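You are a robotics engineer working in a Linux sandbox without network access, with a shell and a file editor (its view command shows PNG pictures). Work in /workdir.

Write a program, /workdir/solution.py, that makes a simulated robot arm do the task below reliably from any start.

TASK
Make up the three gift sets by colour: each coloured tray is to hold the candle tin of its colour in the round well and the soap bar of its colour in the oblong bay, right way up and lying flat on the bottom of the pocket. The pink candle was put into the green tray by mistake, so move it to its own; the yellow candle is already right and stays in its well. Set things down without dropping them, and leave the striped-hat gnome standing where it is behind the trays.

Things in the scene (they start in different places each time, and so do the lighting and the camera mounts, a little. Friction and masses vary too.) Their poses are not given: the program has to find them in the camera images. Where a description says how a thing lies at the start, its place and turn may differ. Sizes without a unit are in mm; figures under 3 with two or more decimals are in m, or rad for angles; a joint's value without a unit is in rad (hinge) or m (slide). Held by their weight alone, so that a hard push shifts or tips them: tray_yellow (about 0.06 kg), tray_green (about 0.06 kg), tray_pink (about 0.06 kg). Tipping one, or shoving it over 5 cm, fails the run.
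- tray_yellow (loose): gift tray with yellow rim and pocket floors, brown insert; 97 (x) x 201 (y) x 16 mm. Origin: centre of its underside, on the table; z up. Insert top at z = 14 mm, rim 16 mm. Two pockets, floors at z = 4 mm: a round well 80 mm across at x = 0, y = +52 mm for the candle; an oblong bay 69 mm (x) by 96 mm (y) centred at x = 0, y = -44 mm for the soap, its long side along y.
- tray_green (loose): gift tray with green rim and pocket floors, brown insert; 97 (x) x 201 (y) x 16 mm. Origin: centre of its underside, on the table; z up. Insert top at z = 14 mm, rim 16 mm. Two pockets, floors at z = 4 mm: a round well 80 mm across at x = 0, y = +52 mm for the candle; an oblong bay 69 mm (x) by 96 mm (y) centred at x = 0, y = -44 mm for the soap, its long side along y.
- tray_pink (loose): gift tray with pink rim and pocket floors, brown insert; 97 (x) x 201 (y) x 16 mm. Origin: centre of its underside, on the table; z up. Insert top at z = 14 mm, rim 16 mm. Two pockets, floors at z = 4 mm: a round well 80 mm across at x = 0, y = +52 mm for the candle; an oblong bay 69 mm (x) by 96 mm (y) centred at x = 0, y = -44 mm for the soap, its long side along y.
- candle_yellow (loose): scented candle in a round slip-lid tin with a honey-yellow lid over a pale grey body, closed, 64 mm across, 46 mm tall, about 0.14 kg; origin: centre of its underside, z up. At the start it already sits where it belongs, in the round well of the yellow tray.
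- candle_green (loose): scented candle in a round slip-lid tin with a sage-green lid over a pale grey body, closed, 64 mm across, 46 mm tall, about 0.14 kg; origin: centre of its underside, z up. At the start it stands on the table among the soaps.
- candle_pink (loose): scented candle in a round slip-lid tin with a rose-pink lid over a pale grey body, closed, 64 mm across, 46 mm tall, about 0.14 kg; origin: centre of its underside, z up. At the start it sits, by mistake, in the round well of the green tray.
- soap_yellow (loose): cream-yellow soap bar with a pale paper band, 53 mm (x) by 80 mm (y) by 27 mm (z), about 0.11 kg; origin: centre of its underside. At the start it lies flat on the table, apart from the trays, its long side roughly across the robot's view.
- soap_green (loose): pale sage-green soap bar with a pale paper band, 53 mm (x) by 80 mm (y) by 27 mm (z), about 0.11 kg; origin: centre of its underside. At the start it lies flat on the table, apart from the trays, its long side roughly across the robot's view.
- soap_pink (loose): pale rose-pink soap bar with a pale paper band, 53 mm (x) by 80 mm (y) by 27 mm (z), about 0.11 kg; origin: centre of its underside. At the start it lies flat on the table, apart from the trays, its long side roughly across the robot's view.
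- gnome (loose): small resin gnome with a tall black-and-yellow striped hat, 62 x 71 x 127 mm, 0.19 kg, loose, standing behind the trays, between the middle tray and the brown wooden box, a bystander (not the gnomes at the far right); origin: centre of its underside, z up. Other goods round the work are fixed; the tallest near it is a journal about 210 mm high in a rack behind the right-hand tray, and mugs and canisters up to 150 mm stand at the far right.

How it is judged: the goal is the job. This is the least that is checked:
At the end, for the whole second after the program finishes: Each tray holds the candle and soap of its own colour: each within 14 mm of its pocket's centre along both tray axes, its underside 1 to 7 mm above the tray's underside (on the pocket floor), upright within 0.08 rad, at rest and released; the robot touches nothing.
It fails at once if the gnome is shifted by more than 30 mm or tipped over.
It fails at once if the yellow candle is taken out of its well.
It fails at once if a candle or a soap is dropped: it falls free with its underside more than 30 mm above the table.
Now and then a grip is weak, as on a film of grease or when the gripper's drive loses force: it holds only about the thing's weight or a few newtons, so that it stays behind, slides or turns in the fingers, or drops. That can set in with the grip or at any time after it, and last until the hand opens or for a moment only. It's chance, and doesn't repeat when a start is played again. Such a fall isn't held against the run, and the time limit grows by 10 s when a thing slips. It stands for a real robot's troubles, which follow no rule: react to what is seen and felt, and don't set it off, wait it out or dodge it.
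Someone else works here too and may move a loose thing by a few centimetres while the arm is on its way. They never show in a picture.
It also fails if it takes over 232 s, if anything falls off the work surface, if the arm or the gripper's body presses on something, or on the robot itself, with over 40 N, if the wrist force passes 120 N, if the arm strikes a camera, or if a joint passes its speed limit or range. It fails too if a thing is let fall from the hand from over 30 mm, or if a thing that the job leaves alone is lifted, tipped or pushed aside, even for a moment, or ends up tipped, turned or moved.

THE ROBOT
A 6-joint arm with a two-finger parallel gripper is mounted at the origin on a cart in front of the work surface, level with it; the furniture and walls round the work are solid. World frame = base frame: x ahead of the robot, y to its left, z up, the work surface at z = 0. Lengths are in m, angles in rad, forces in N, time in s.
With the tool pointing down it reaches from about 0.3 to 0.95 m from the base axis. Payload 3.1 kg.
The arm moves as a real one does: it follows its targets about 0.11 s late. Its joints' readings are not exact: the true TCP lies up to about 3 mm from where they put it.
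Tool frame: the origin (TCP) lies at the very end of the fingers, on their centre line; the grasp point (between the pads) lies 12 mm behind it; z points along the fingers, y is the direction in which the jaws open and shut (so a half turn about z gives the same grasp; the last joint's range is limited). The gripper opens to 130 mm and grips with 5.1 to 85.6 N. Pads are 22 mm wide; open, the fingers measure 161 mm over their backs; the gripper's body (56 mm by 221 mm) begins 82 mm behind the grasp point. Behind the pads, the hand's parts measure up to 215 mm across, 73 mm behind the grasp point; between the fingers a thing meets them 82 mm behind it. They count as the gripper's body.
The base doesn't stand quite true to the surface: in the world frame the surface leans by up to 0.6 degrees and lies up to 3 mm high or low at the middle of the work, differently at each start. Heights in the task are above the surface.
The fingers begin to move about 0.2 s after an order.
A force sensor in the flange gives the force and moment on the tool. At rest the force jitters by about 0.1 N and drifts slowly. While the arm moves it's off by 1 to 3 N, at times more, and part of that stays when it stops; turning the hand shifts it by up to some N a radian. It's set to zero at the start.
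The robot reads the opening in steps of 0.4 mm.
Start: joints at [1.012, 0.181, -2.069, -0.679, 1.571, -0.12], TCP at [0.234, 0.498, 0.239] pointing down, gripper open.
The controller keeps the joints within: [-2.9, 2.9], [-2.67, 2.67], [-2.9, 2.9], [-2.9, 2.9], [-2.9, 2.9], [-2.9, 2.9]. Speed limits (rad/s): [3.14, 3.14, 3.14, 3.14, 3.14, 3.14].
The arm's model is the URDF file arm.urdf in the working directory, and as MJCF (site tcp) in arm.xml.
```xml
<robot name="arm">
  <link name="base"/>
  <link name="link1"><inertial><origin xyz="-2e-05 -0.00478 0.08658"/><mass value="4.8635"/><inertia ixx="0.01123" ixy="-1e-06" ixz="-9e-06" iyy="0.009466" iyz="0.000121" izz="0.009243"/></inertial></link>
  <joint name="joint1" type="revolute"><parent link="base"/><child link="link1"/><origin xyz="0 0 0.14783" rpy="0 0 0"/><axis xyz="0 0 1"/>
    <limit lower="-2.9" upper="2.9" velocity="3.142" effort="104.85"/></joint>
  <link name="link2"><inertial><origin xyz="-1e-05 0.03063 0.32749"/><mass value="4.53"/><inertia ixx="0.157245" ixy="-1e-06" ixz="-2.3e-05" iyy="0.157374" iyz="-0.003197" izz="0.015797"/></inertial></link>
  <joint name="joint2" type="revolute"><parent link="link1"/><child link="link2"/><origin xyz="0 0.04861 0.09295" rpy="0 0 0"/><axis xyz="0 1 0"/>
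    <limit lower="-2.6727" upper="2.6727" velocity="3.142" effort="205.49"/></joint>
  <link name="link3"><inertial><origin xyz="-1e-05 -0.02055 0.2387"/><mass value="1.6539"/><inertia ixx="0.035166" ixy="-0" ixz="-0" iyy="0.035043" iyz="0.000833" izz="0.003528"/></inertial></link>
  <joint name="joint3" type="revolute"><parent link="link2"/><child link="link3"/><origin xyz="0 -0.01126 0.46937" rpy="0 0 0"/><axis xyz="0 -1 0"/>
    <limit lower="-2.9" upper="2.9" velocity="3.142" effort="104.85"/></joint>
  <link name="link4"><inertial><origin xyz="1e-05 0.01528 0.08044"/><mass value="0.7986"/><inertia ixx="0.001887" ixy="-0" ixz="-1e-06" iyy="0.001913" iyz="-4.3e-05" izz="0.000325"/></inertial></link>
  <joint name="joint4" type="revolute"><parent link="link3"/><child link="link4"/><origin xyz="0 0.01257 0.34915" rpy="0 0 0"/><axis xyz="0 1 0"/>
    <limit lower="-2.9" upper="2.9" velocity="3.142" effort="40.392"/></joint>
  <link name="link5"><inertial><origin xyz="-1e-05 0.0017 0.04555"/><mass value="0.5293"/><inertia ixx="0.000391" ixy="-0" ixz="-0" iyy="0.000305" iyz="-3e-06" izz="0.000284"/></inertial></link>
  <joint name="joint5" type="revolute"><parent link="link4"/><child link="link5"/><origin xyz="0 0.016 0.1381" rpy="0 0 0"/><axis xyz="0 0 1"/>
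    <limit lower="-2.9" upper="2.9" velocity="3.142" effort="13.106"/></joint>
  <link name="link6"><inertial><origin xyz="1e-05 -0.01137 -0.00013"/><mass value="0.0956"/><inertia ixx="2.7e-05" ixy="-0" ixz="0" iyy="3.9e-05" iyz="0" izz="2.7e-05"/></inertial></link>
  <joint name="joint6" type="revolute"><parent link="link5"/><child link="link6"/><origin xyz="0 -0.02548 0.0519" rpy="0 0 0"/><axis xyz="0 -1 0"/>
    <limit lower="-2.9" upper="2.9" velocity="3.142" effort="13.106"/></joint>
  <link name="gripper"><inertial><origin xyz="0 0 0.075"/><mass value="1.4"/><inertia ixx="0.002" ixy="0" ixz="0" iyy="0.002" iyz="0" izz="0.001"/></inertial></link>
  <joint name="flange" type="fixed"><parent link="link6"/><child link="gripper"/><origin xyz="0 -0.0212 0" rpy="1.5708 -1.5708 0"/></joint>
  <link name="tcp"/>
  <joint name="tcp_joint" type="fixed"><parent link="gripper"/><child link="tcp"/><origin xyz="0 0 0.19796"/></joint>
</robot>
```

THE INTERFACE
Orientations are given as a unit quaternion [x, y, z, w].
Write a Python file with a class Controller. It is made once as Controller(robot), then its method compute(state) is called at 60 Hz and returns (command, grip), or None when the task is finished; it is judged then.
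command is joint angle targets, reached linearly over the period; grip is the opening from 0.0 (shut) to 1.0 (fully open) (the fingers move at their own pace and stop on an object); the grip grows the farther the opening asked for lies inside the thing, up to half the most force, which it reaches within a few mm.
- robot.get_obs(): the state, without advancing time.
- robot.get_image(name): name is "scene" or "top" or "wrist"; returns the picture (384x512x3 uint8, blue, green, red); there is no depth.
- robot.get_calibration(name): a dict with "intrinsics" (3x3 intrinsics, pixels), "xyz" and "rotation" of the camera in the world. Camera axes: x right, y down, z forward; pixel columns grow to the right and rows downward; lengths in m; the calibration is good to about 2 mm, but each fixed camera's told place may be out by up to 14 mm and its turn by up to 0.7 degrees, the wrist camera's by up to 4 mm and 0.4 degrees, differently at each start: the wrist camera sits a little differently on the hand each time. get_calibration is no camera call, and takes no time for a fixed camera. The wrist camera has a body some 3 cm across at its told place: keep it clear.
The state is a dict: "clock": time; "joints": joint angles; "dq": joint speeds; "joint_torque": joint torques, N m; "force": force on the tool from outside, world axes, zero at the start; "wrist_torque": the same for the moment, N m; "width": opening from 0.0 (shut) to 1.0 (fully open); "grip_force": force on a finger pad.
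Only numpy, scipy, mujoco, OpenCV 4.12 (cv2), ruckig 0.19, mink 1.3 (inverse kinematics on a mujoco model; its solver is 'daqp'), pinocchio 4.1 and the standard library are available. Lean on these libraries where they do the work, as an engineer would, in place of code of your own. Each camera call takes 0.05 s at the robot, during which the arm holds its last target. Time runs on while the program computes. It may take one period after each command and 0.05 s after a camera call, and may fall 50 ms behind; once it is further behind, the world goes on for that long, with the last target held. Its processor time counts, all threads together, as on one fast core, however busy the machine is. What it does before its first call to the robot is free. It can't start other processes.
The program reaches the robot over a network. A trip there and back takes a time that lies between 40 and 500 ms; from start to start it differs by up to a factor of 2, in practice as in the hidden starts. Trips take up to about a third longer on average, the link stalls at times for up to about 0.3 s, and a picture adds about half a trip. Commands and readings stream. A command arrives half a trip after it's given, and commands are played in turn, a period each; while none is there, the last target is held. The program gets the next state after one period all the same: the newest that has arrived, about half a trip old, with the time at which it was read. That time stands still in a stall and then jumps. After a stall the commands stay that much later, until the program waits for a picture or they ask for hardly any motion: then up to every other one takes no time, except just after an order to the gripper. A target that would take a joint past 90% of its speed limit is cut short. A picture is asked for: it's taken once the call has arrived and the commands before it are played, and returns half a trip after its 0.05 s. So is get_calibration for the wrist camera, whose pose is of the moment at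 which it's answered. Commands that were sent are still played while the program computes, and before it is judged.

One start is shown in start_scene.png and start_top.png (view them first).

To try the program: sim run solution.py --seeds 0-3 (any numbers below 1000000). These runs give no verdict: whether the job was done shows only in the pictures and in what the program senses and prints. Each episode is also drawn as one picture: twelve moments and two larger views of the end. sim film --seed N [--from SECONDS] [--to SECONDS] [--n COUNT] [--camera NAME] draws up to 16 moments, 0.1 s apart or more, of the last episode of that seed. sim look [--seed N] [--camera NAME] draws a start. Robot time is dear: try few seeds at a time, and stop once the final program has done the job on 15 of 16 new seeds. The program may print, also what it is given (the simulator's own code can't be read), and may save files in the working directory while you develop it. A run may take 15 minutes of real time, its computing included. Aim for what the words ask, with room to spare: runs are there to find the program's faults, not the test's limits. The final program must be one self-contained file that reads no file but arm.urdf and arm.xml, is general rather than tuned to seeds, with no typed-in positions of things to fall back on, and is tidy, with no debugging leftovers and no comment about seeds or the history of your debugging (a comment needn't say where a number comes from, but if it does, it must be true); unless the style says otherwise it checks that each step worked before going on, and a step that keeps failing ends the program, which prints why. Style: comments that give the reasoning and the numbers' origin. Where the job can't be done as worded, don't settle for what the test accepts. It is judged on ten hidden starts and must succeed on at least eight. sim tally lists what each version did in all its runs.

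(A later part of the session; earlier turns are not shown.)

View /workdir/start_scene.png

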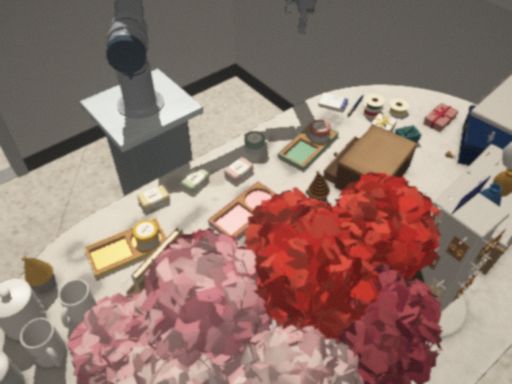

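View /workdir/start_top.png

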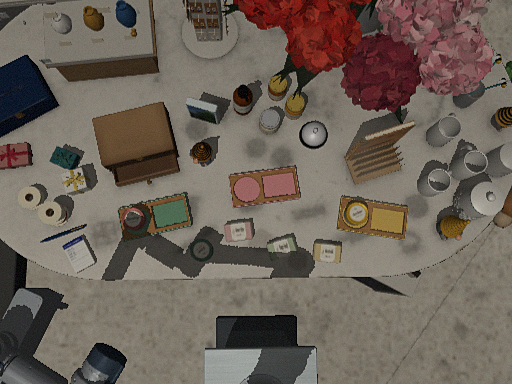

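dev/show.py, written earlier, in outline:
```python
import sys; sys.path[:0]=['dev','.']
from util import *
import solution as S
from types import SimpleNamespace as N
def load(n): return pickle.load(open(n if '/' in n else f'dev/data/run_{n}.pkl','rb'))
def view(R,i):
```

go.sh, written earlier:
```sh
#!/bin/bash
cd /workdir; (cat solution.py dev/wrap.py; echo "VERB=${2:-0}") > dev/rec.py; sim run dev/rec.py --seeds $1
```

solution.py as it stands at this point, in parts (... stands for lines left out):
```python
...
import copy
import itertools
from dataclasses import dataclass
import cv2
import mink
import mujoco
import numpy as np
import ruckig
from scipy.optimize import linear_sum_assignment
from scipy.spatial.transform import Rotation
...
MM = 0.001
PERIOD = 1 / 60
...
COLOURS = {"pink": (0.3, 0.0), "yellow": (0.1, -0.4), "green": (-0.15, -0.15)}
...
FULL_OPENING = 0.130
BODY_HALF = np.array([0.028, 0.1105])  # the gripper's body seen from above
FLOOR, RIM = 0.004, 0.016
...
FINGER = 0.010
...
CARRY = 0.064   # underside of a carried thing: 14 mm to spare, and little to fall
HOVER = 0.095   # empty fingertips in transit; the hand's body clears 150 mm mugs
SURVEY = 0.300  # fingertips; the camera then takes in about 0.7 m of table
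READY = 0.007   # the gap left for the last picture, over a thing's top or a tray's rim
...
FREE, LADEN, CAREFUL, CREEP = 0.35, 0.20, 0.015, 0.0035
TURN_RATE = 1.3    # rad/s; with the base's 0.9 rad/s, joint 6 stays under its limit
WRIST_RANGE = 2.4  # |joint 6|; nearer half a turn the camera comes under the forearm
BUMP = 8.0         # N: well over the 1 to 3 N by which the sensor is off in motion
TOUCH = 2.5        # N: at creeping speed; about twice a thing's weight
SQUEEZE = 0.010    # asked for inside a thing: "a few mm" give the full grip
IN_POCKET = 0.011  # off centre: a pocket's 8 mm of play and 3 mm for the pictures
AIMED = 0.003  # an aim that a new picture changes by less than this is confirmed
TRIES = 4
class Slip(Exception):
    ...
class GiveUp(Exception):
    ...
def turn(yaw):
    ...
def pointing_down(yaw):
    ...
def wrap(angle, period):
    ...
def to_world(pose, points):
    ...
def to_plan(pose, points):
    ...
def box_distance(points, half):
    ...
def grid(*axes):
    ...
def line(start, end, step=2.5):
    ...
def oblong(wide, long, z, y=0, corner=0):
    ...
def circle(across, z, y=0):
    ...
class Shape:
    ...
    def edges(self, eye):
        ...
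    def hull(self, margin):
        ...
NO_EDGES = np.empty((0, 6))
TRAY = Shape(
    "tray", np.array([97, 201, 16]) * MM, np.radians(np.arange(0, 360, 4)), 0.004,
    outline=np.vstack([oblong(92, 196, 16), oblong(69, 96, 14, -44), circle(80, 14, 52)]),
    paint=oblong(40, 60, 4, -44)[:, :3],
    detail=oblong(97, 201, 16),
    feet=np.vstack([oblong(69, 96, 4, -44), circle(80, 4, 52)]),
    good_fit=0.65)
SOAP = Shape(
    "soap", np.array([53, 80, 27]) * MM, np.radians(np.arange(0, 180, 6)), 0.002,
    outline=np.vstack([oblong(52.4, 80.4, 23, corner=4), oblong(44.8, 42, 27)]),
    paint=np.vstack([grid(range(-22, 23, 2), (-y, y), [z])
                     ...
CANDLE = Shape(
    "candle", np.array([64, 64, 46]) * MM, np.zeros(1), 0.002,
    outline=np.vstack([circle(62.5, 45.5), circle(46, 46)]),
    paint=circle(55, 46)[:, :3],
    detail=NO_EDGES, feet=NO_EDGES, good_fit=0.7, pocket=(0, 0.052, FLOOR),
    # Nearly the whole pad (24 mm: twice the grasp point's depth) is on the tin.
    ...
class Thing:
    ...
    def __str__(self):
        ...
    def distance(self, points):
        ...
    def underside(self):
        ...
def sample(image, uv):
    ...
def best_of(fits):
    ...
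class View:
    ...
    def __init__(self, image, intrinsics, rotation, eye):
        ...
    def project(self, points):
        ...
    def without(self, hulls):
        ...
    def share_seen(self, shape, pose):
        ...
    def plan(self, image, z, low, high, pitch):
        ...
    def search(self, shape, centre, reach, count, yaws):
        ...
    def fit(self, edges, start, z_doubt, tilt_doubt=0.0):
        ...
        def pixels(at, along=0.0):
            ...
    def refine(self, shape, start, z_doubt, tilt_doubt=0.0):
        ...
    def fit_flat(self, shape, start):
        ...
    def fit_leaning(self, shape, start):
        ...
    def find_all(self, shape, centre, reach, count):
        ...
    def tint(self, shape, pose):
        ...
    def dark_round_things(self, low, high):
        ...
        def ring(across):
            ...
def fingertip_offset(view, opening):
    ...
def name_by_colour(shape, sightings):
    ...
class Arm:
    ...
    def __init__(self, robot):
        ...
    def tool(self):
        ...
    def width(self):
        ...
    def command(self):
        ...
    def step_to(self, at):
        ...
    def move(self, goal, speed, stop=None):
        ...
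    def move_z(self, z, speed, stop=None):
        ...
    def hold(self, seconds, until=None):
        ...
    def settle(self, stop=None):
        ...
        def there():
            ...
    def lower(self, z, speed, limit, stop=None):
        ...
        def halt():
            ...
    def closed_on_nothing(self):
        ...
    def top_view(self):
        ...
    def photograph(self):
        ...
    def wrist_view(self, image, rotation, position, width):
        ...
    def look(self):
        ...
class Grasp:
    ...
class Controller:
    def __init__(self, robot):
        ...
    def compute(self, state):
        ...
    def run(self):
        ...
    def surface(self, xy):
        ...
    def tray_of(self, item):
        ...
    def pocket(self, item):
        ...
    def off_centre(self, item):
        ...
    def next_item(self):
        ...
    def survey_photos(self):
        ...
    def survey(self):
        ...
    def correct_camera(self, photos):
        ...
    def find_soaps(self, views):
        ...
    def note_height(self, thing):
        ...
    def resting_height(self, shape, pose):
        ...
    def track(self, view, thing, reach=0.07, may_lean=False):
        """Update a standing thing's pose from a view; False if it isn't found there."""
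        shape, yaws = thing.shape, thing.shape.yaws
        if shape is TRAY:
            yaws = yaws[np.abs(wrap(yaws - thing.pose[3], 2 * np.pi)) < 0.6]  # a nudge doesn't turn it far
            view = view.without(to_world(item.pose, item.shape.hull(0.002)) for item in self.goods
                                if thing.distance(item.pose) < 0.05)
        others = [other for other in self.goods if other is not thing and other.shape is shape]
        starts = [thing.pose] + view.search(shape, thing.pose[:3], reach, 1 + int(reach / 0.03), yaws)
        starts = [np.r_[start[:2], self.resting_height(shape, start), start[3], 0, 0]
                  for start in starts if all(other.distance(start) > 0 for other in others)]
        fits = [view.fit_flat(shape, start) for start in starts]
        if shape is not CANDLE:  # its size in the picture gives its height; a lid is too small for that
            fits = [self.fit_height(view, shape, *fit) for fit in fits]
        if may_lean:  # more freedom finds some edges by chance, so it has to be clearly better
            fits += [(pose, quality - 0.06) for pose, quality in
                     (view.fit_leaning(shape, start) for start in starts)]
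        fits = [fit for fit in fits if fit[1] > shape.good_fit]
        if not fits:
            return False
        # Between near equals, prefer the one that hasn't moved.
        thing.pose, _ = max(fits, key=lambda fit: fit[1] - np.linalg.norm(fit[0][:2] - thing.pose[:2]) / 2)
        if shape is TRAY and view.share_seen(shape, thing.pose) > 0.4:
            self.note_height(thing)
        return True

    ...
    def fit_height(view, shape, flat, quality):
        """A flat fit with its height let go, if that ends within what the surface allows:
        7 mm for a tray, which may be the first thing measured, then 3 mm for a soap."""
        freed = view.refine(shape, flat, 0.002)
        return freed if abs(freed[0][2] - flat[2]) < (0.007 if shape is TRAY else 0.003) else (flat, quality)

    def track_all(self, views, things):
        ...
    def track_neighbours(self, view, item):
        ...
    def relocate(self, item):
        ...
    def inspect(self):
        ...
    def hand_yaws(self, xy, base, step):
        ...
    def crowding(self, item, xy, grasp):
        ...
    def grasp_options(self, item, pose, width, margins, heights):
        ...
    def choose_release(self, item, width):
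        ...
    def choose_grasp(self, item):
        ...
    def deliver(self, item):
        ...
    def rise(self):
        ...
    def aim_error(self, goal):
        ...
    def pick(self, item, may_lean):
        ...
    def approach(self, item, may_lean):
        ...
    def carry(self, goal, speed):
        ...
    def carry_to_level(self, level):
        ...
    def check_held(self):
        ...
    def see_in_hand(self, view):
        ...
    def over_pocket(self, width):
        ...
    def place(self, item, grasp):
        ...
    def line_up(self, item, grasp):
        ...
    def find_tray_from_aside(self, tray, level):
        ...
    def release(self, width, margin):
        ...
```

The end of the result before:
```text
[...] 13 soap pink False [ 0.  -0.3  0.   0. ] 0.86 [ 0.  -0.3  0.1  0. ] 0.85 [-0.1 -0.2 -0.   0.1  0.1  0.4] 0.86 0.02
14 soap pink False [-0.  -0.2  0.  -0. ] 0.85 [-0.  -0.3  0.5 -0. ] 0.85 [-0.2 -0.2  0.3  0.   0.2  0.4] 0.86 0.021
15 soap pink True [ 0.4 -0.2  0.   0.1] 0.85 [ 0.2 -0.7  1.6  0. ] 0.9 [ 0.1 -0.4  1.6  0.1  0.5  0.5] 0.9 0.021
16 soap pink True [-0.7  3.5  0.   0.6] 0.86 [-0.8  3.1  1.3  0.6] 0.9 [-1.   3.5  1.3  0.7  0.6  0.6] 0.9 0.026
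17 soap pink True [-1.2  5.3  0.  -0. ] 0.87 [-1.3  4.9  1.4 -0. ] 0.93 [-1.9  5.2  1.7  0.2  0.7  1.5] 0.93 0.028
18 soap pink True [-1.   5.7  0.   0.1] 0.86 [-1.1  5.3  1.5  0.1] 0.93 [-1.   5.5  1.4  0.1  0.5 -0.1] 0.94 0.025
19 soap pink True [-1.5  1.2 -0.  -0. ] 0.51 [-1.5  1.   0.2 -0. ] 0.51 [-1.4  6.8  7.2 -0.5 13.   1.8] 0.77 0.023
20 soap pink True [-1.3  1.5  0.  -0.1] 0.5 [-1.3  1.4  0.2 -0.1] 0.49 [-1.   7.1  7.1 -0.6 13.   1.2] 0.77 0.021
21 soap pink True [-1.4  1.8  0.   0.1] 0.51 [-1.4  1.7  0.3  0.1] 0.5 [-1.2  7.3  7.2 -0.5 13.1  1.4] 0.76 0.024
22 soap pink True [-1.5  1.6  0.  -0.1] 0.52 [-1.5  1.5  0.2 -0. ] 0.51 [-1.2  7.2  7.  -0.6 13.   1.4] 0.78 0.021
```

```bash
cd /workdir; python - <<'E'
s=open('solution.py').read()
s=s.replace('''        fits = [view.fit_flat(shape, start) for start in starts]
        if shape is not CANDLE:  # its size in the picture gives its height; a lid is too small for that
            fits = [self.fit_height(view, shape, *fit) for fit in fits]
''','''        fits = [self.fit_height(view, shape, *view.fit_flat(shape, start)) for start in starts]
''')
s=s.replace('''        """A flat fit with its height let go, if that ends within what the surface allows:
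        7 mm for a tray, which may be the first thing measured, then 3 mm for a soap."""
        freed = view.refine(shape, flat, 0.002)
        return freed if abs(freed[0][2] - flat[2]) < (0.007 if shape is TRAY else 0.003) else (flat, quality)''',
'''        """A flat fit with its height taken from its size in the picture, if that is credible:
        within 8 mm for a tray, as the trays are what measures the surface, else 3.5 mm."""
        freed = view.refine(shape, flat, 0.002)
        credible = abs(freed[0][2] - flat[2]) < (0.008 if shape is TRAY else 0.0035)
        return freed if credible else (flat, quality)''')
open('solution.py','w').write(s)
E
time dev/go.sh 4-6
```

```text
seed 4: ran (120.73 s, 7.08 s of it while the program computed)
  peaks (forces smoothed over 0.04 s; joint_speed as a share of its limit): {'wrist_N': 18.72, 'joint_speed': 0.46}
  printed:
    [0.2] tray [(array([ 483.7, -305. ,   -0. ]), array([-26.5, -28.3])), (array([501.1, 366.8,  -0. ]), array([ -3.9, -55.2])), (array([635.9,   1.3,  -0. ]), array([ 1.9, -6.2]))]
    [0.2] candle [(array([515.8, 415.8,   0. ]), array([   7.7, -157.1])), (array([ 489.9, -253.9,    0. ]), array([ 61.9, -17.1])), (array([434.4,  63.9,   0. ]), array([-27. , -27.6]))]
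    [7.2] cam [  86.2   10.9 -177.4] [-2.1 -0.  -2.9]
    [7.2] soap [(array([477.7, -52.8,   1. ]), array([17.1, -8.7])), (array([ 408.3, -183.3,    1.7]), array([ -1.7, -19. ])), (array([395.9, 209.2,   0.2]), array([ 10.2, -29.2]))]
    [7.2] lean [-2.7 -2.6  2.3] by [[702.6 164.3]
     [866.6  40.3]
     [814.6 132.3]]
    [16.1] picked pink candle yaw 0 w 62.2 m 11 h 24.0 crowd 0.0
    [26.7] lower v0.0035 reached=False above goal 2.8
    [37.2] picked green candle yaw 0 w 61.5 m 11 h 24.0 crowd 0.0
    [47.8] lower v0.0035 reached=False above goal 2.8
    [58.5] picked pink soap yaw 95 w 52.3 m 11 h 14.0 crowd 0.0
    [68.5] lower v0.0035 reached=False above goal 2.6
    [78.6] picked yellow soap yaw 73 w 52.3 m 11 h 14.0 crowd 0.0
    [81.6]   track yellow candle False q=0.38 seen=1.00 [0. 0. 0. 0. 0. 0.] dz=0.0
    [88.1] lower v0.0035 reached=False above goal 3.1
    [98.4] picked green soap yaw 97 w 52.3 m 11 h 14.0 crowd 0.0
    [108.5] lower v0.0035 reached=False above goal 2.6
    All three gift sets are made up.
    [118.4] final pink candle [1.5 0.8] 6.2 
    [118.4] final yellow candle [ 3.1 -1.4] 4.0 
    [118.4] final green candle [-0.2 -0.3] 5.5 
    [118.4] final pink soap [-0.9 -0.6] 5.8 0.1
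    [118.4] final yellow soap [0.6 1.5] 5.6 0.3
    [118.4] final green soap [ 0.9 -0.2] 6.9 -0.4
    dev/data/run_21619297.pkl
seed 5: ran (10.3 s, 1.71 s of it while the program computed)
  peaks (forces smoothed over 0.04 s; joint_speed as a share of its limit): {'wrist_N': 4.54, 'joint_speed': 0.21}
  printed:
    [0.2] tray [(array([510.5, 333.8,  -0. ]), array([-21., -29.])), (array([ 520.6, -326.6,   -0. ]), array([ -4.4, -55.9])), (array([583.1,  13.8,  -0. ]), array([-3.1, -8.5]))]
    [0.2] candle [(array([ 516.1, -275.3,    0. ]), array([   7.7, -163.1])), (array([ 515.9, -275.4,    0. ]), array([   7.7, -162.8])), (array([526.1, 388.2,   0. ]), array([ 65.5, -20. ]))]
    [7.6] cam [  86.2   10.8 -177.4] [-4.2 -1.  -1.9]
    [7.6] soap [(array([473.5, -45.9,  -3.7]), array([ -1.4, -21.2])), (array([432. ,  93.5,  -3.7]), array([ 18.5, -12.3])), (array([394.6, 217.6,  -1.3]), array([ 12.1, -35.7]))]
    [7.6]   track yellow candle False q=0.40 seen=1.00 [0. 0. 0. 0. 0. 0.] dz=2.7
    [7.6]   track yellow candle False q=0.91 seen=0.85 [0. 0. 0. 0. 0. 0.] dz=2.7
    [7.6]   track yellow candle False q=0.00 seen=0.00 [0. 0. 0. 0. 0. 0.] dz=2.7
    Stopped: the wrist camera can't find the yellow candle.
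    [7.6] final pink candle [  2.7 329.4] 5.5 
    [7.6] final yellow candle [-7.5  2.4] 6.7 
    [7.6] final green candle [ 148.3 -648. ] 0.8 
    [7.6] final pink soap [-140.6  147.2] -1.4 8.5
    [7.6] final yellow soap [-73.2 601.8] 5.5 -4.4
    [7.6] final green soap [  53.7 -338.7] -2.9 -7.3
    dev/data/run_21601984.pkl
seed 6: ran (11.33 s, 1.52 s of it while the program computed)
  peaks (forces smoothed over 0.04 s; joint_speed as a share of its limit): {'wrist_N': 4.05, 'joint_speed': 0.21}
  printed:
    [0.2] tray [(array([549.8, 275.6,   0. ]), array([ 0.1, -1. ])), (array([644. ,  -6.7,   0. ]), array([ -0.2, -34.3])), (array([ 462.6, -336.2,    0. ]), array([-23.3, -21.8]))]
    [0.2] candle [(array([649.3,  48.3,   0. ]), array([  11.5, -116.3])), (array([649.4,  48.3,   0. ]), array([  11.6, -116.2])), (array([ 450.7, -289.4,    0. ]), array([ 57.9, -11.4]))]
    [8.7] cam [  86.2   10.9 -177.4] [-1.3 -1.1  3.5]
    [8.7] soap [(array([517.7,  55.8,   0.3]), array([  6.4, -27.9])), (array([406.5, 176.5,   0.9]), array([17.2, -7.8])), (array([493.8, -60.9,   0.3]), array([ -3.6, -18.5]))]
    [8.7]   track yellow candle False q=0.80 seen=1.00 [0. 0. 0. 0. 0. 0.] dz=-2.2
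    [8.7]   track yellow candle False q=0.68 seen=1.00 [0. 0. 0. 0. 0. 0.] dz=-2.2
    [8.7]   track yellow candle False q=0.00 seen=0.00 [0. 0. 0. 0. 0. 0.] dz=-2.2
    Stopped: the wrist camera can't find the yellow candle.
    [8.7] final pink candle [-200. -591.] 4.9 
    [8.7] final yellow candle [-0.7 -0.2] 1.8 
    [8.7] final green candle [264.9 278.6] 0.1 
    [8.7] final pink soap [-161.9  -35.7] 0.0 -11.0
    [8.7] final yellow soap [-132.4   90.3] 2.0 -26.6
    [8.7] final green soap [ 89.6 301.1] 0.4 -23.9
    dev/data/run_21602027.pkl
seed 4 drawn, picture: /workdir/pics/film_5_4.png
seed 5 drawn, picture: /workdir/pics/film_5_5.png
seed 6 drawn, picture: /workdir/pics/film_5_6.png
3 run

real	3m23.327s
user	0m0.035s
sys	0m0.015s
```

```bash
cd /workdir; python dev/show.py 21619297 70 120 70 100
```

View /workdir/m.png

View /workdir/pics/film_5_4.png

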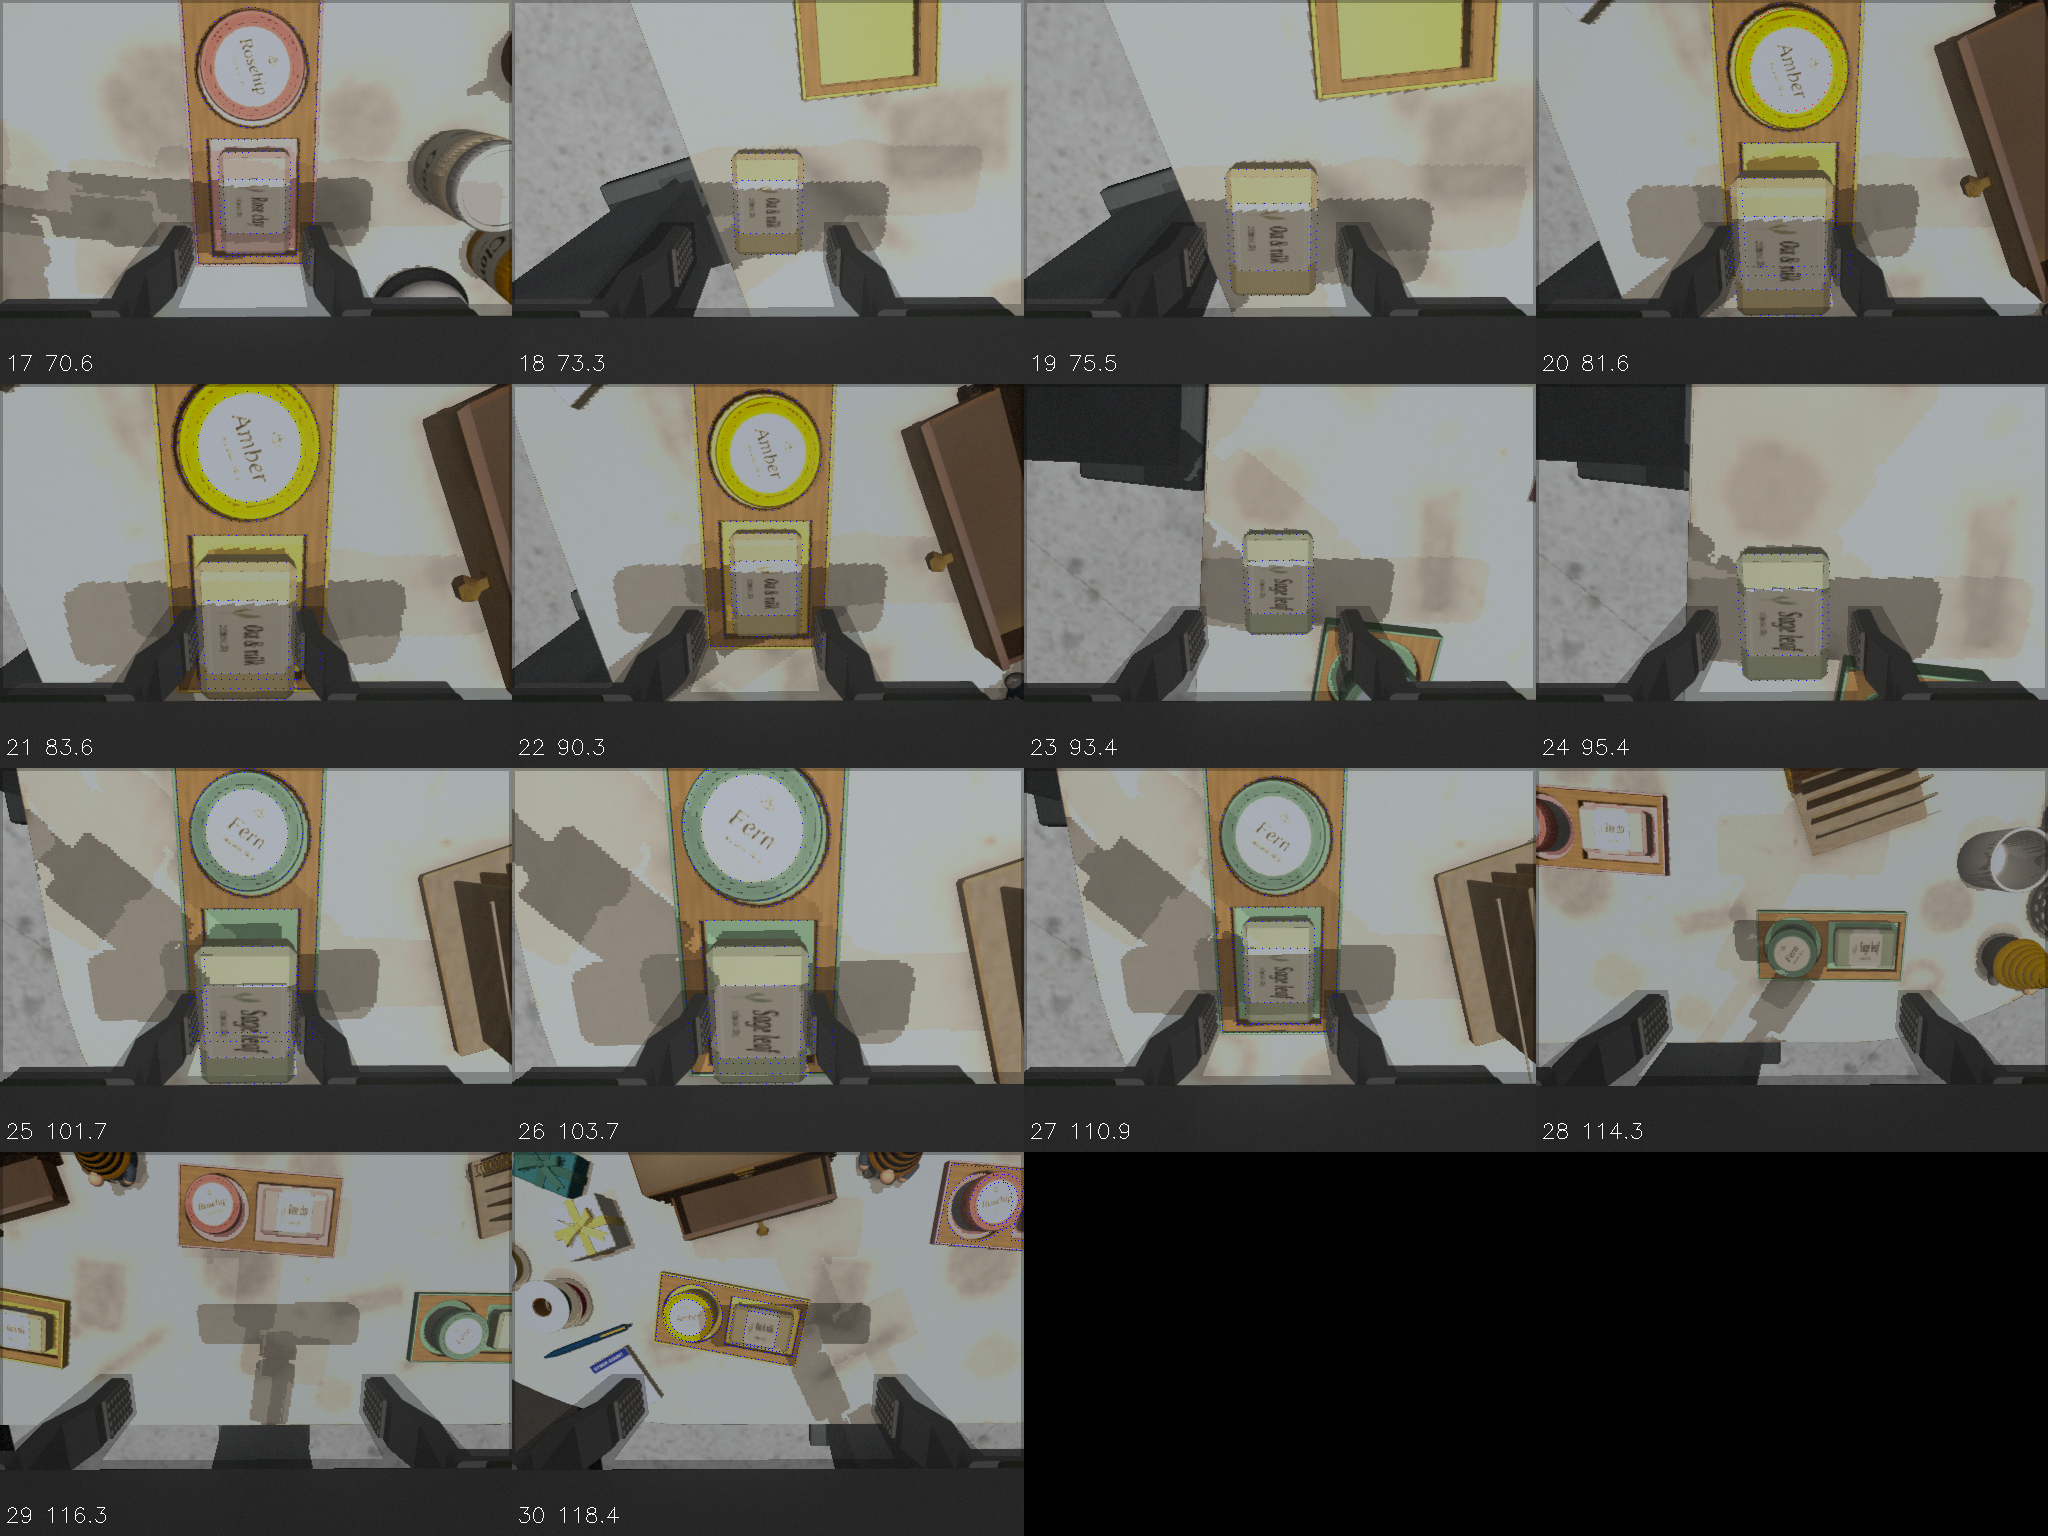

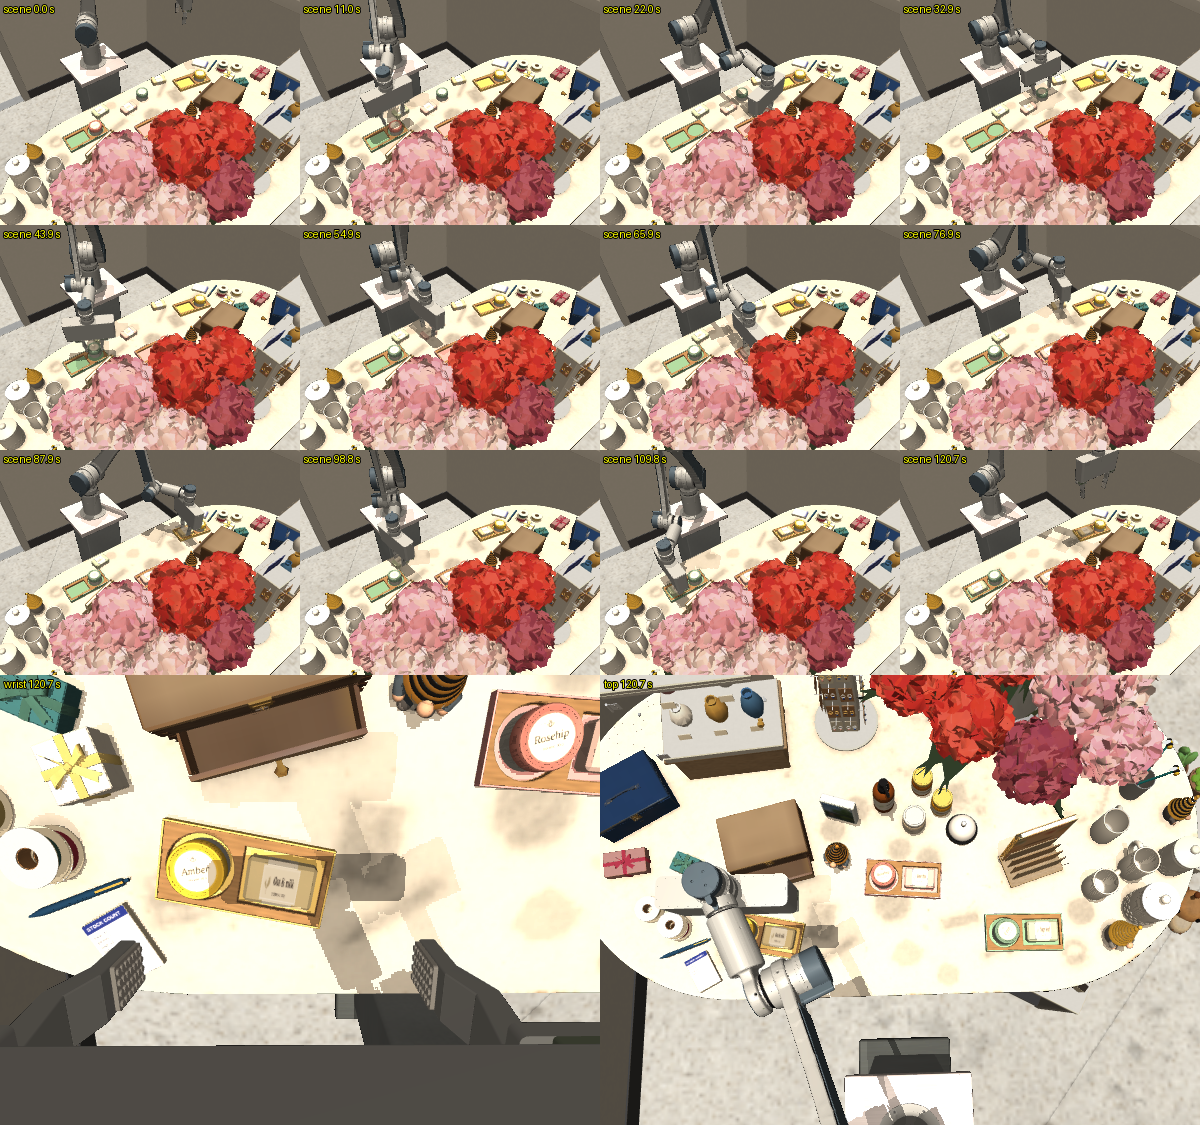

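```bash
cd /workdir; python - <<'E'
import sys; sys.path.insert(0,'dev')
from show import *
R=load('21619297')
for k,n,c,pose,ok,q,sn in R['fits']:
    if c=='yellow' and n!='soap': print(k,n,(pose[:3]*1e3).round(1),ok,round(q,2))
v=view(R,20); p=[f[3] for f in R['fits'] if f[0]==20 and f[1]=='candle'][0]
for dz in range(-4,9,2):
    f=v.fit_flat(S.CANDLE,p+[0,0,dz*1e-3,0,0,0]); g=v.refine(S.CANDLE,f[0],.002); print(dz,round(f[1],2),(g[0][:3]-p[:3])*1e3,round(g[1],2))
# jar: sweep height, overlaying two views
def sweep(i,j,lo,hi,zs):
    a,b=view(R,i),view(R,j)
    return np.hstack([cv2.putText(cv2.addWeighted(a.plan(a.image,z,np.array(lo),np.array(hi),.0005),.7,b.plan(b.image,z,np.array(lo),np.array(hi),.0005),.7,0),str(z),(5,20),0,.7,(0,0,255)) for z in zs])
cv2.imwrite('m.png',np.vstack([sweep(17,7,(.70,-.11),(.86,.05),(.05,.06,.07,.08,.09,.10)),sweep(27,28,(.58,-.40),(.74,-.24),(.01,.03,.05,.07,.09,.11))]))
E
```

View /workdir/m.png

```text
2 tray [510.  364.9   0. ] True 0.78
2 candle [523.  413.6   4. ] True 0.8
20 candle [523.  413.6   4. ] False 0.38
20 tray [510.6 364.2   1.4] True 0.7
21 candle [523.4 411.9   8.1] True 0.88
21 tray [510.3 364.2   1.5] True 0.72
22 tray [510.7 364.4   2.3] True 0.88
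30 tray [510.2 364.3  -0.7] True 0.82
30 candle [523.  413.4   3.3] True 0.78
-4 0.55 [ 0.4118 -1.518   4.1193] 0.96
-2 0.57 [ 0.4073 -1.5248  4.1947] 0.96
0 0.64 [ 0.4252 -1.5441  4.3112] 0.96
2 0.79 [ 0.4291 -1.5596  4.4432] 0.96
4 0.96 [ 0.4269 -1.5786  4.5382] 0.96
6 0.89 [ 0.4259 -1.5904  4.6359] 0.96
8 0.68 [ 0.4408 -1.6015  4.7614] 0.95
```

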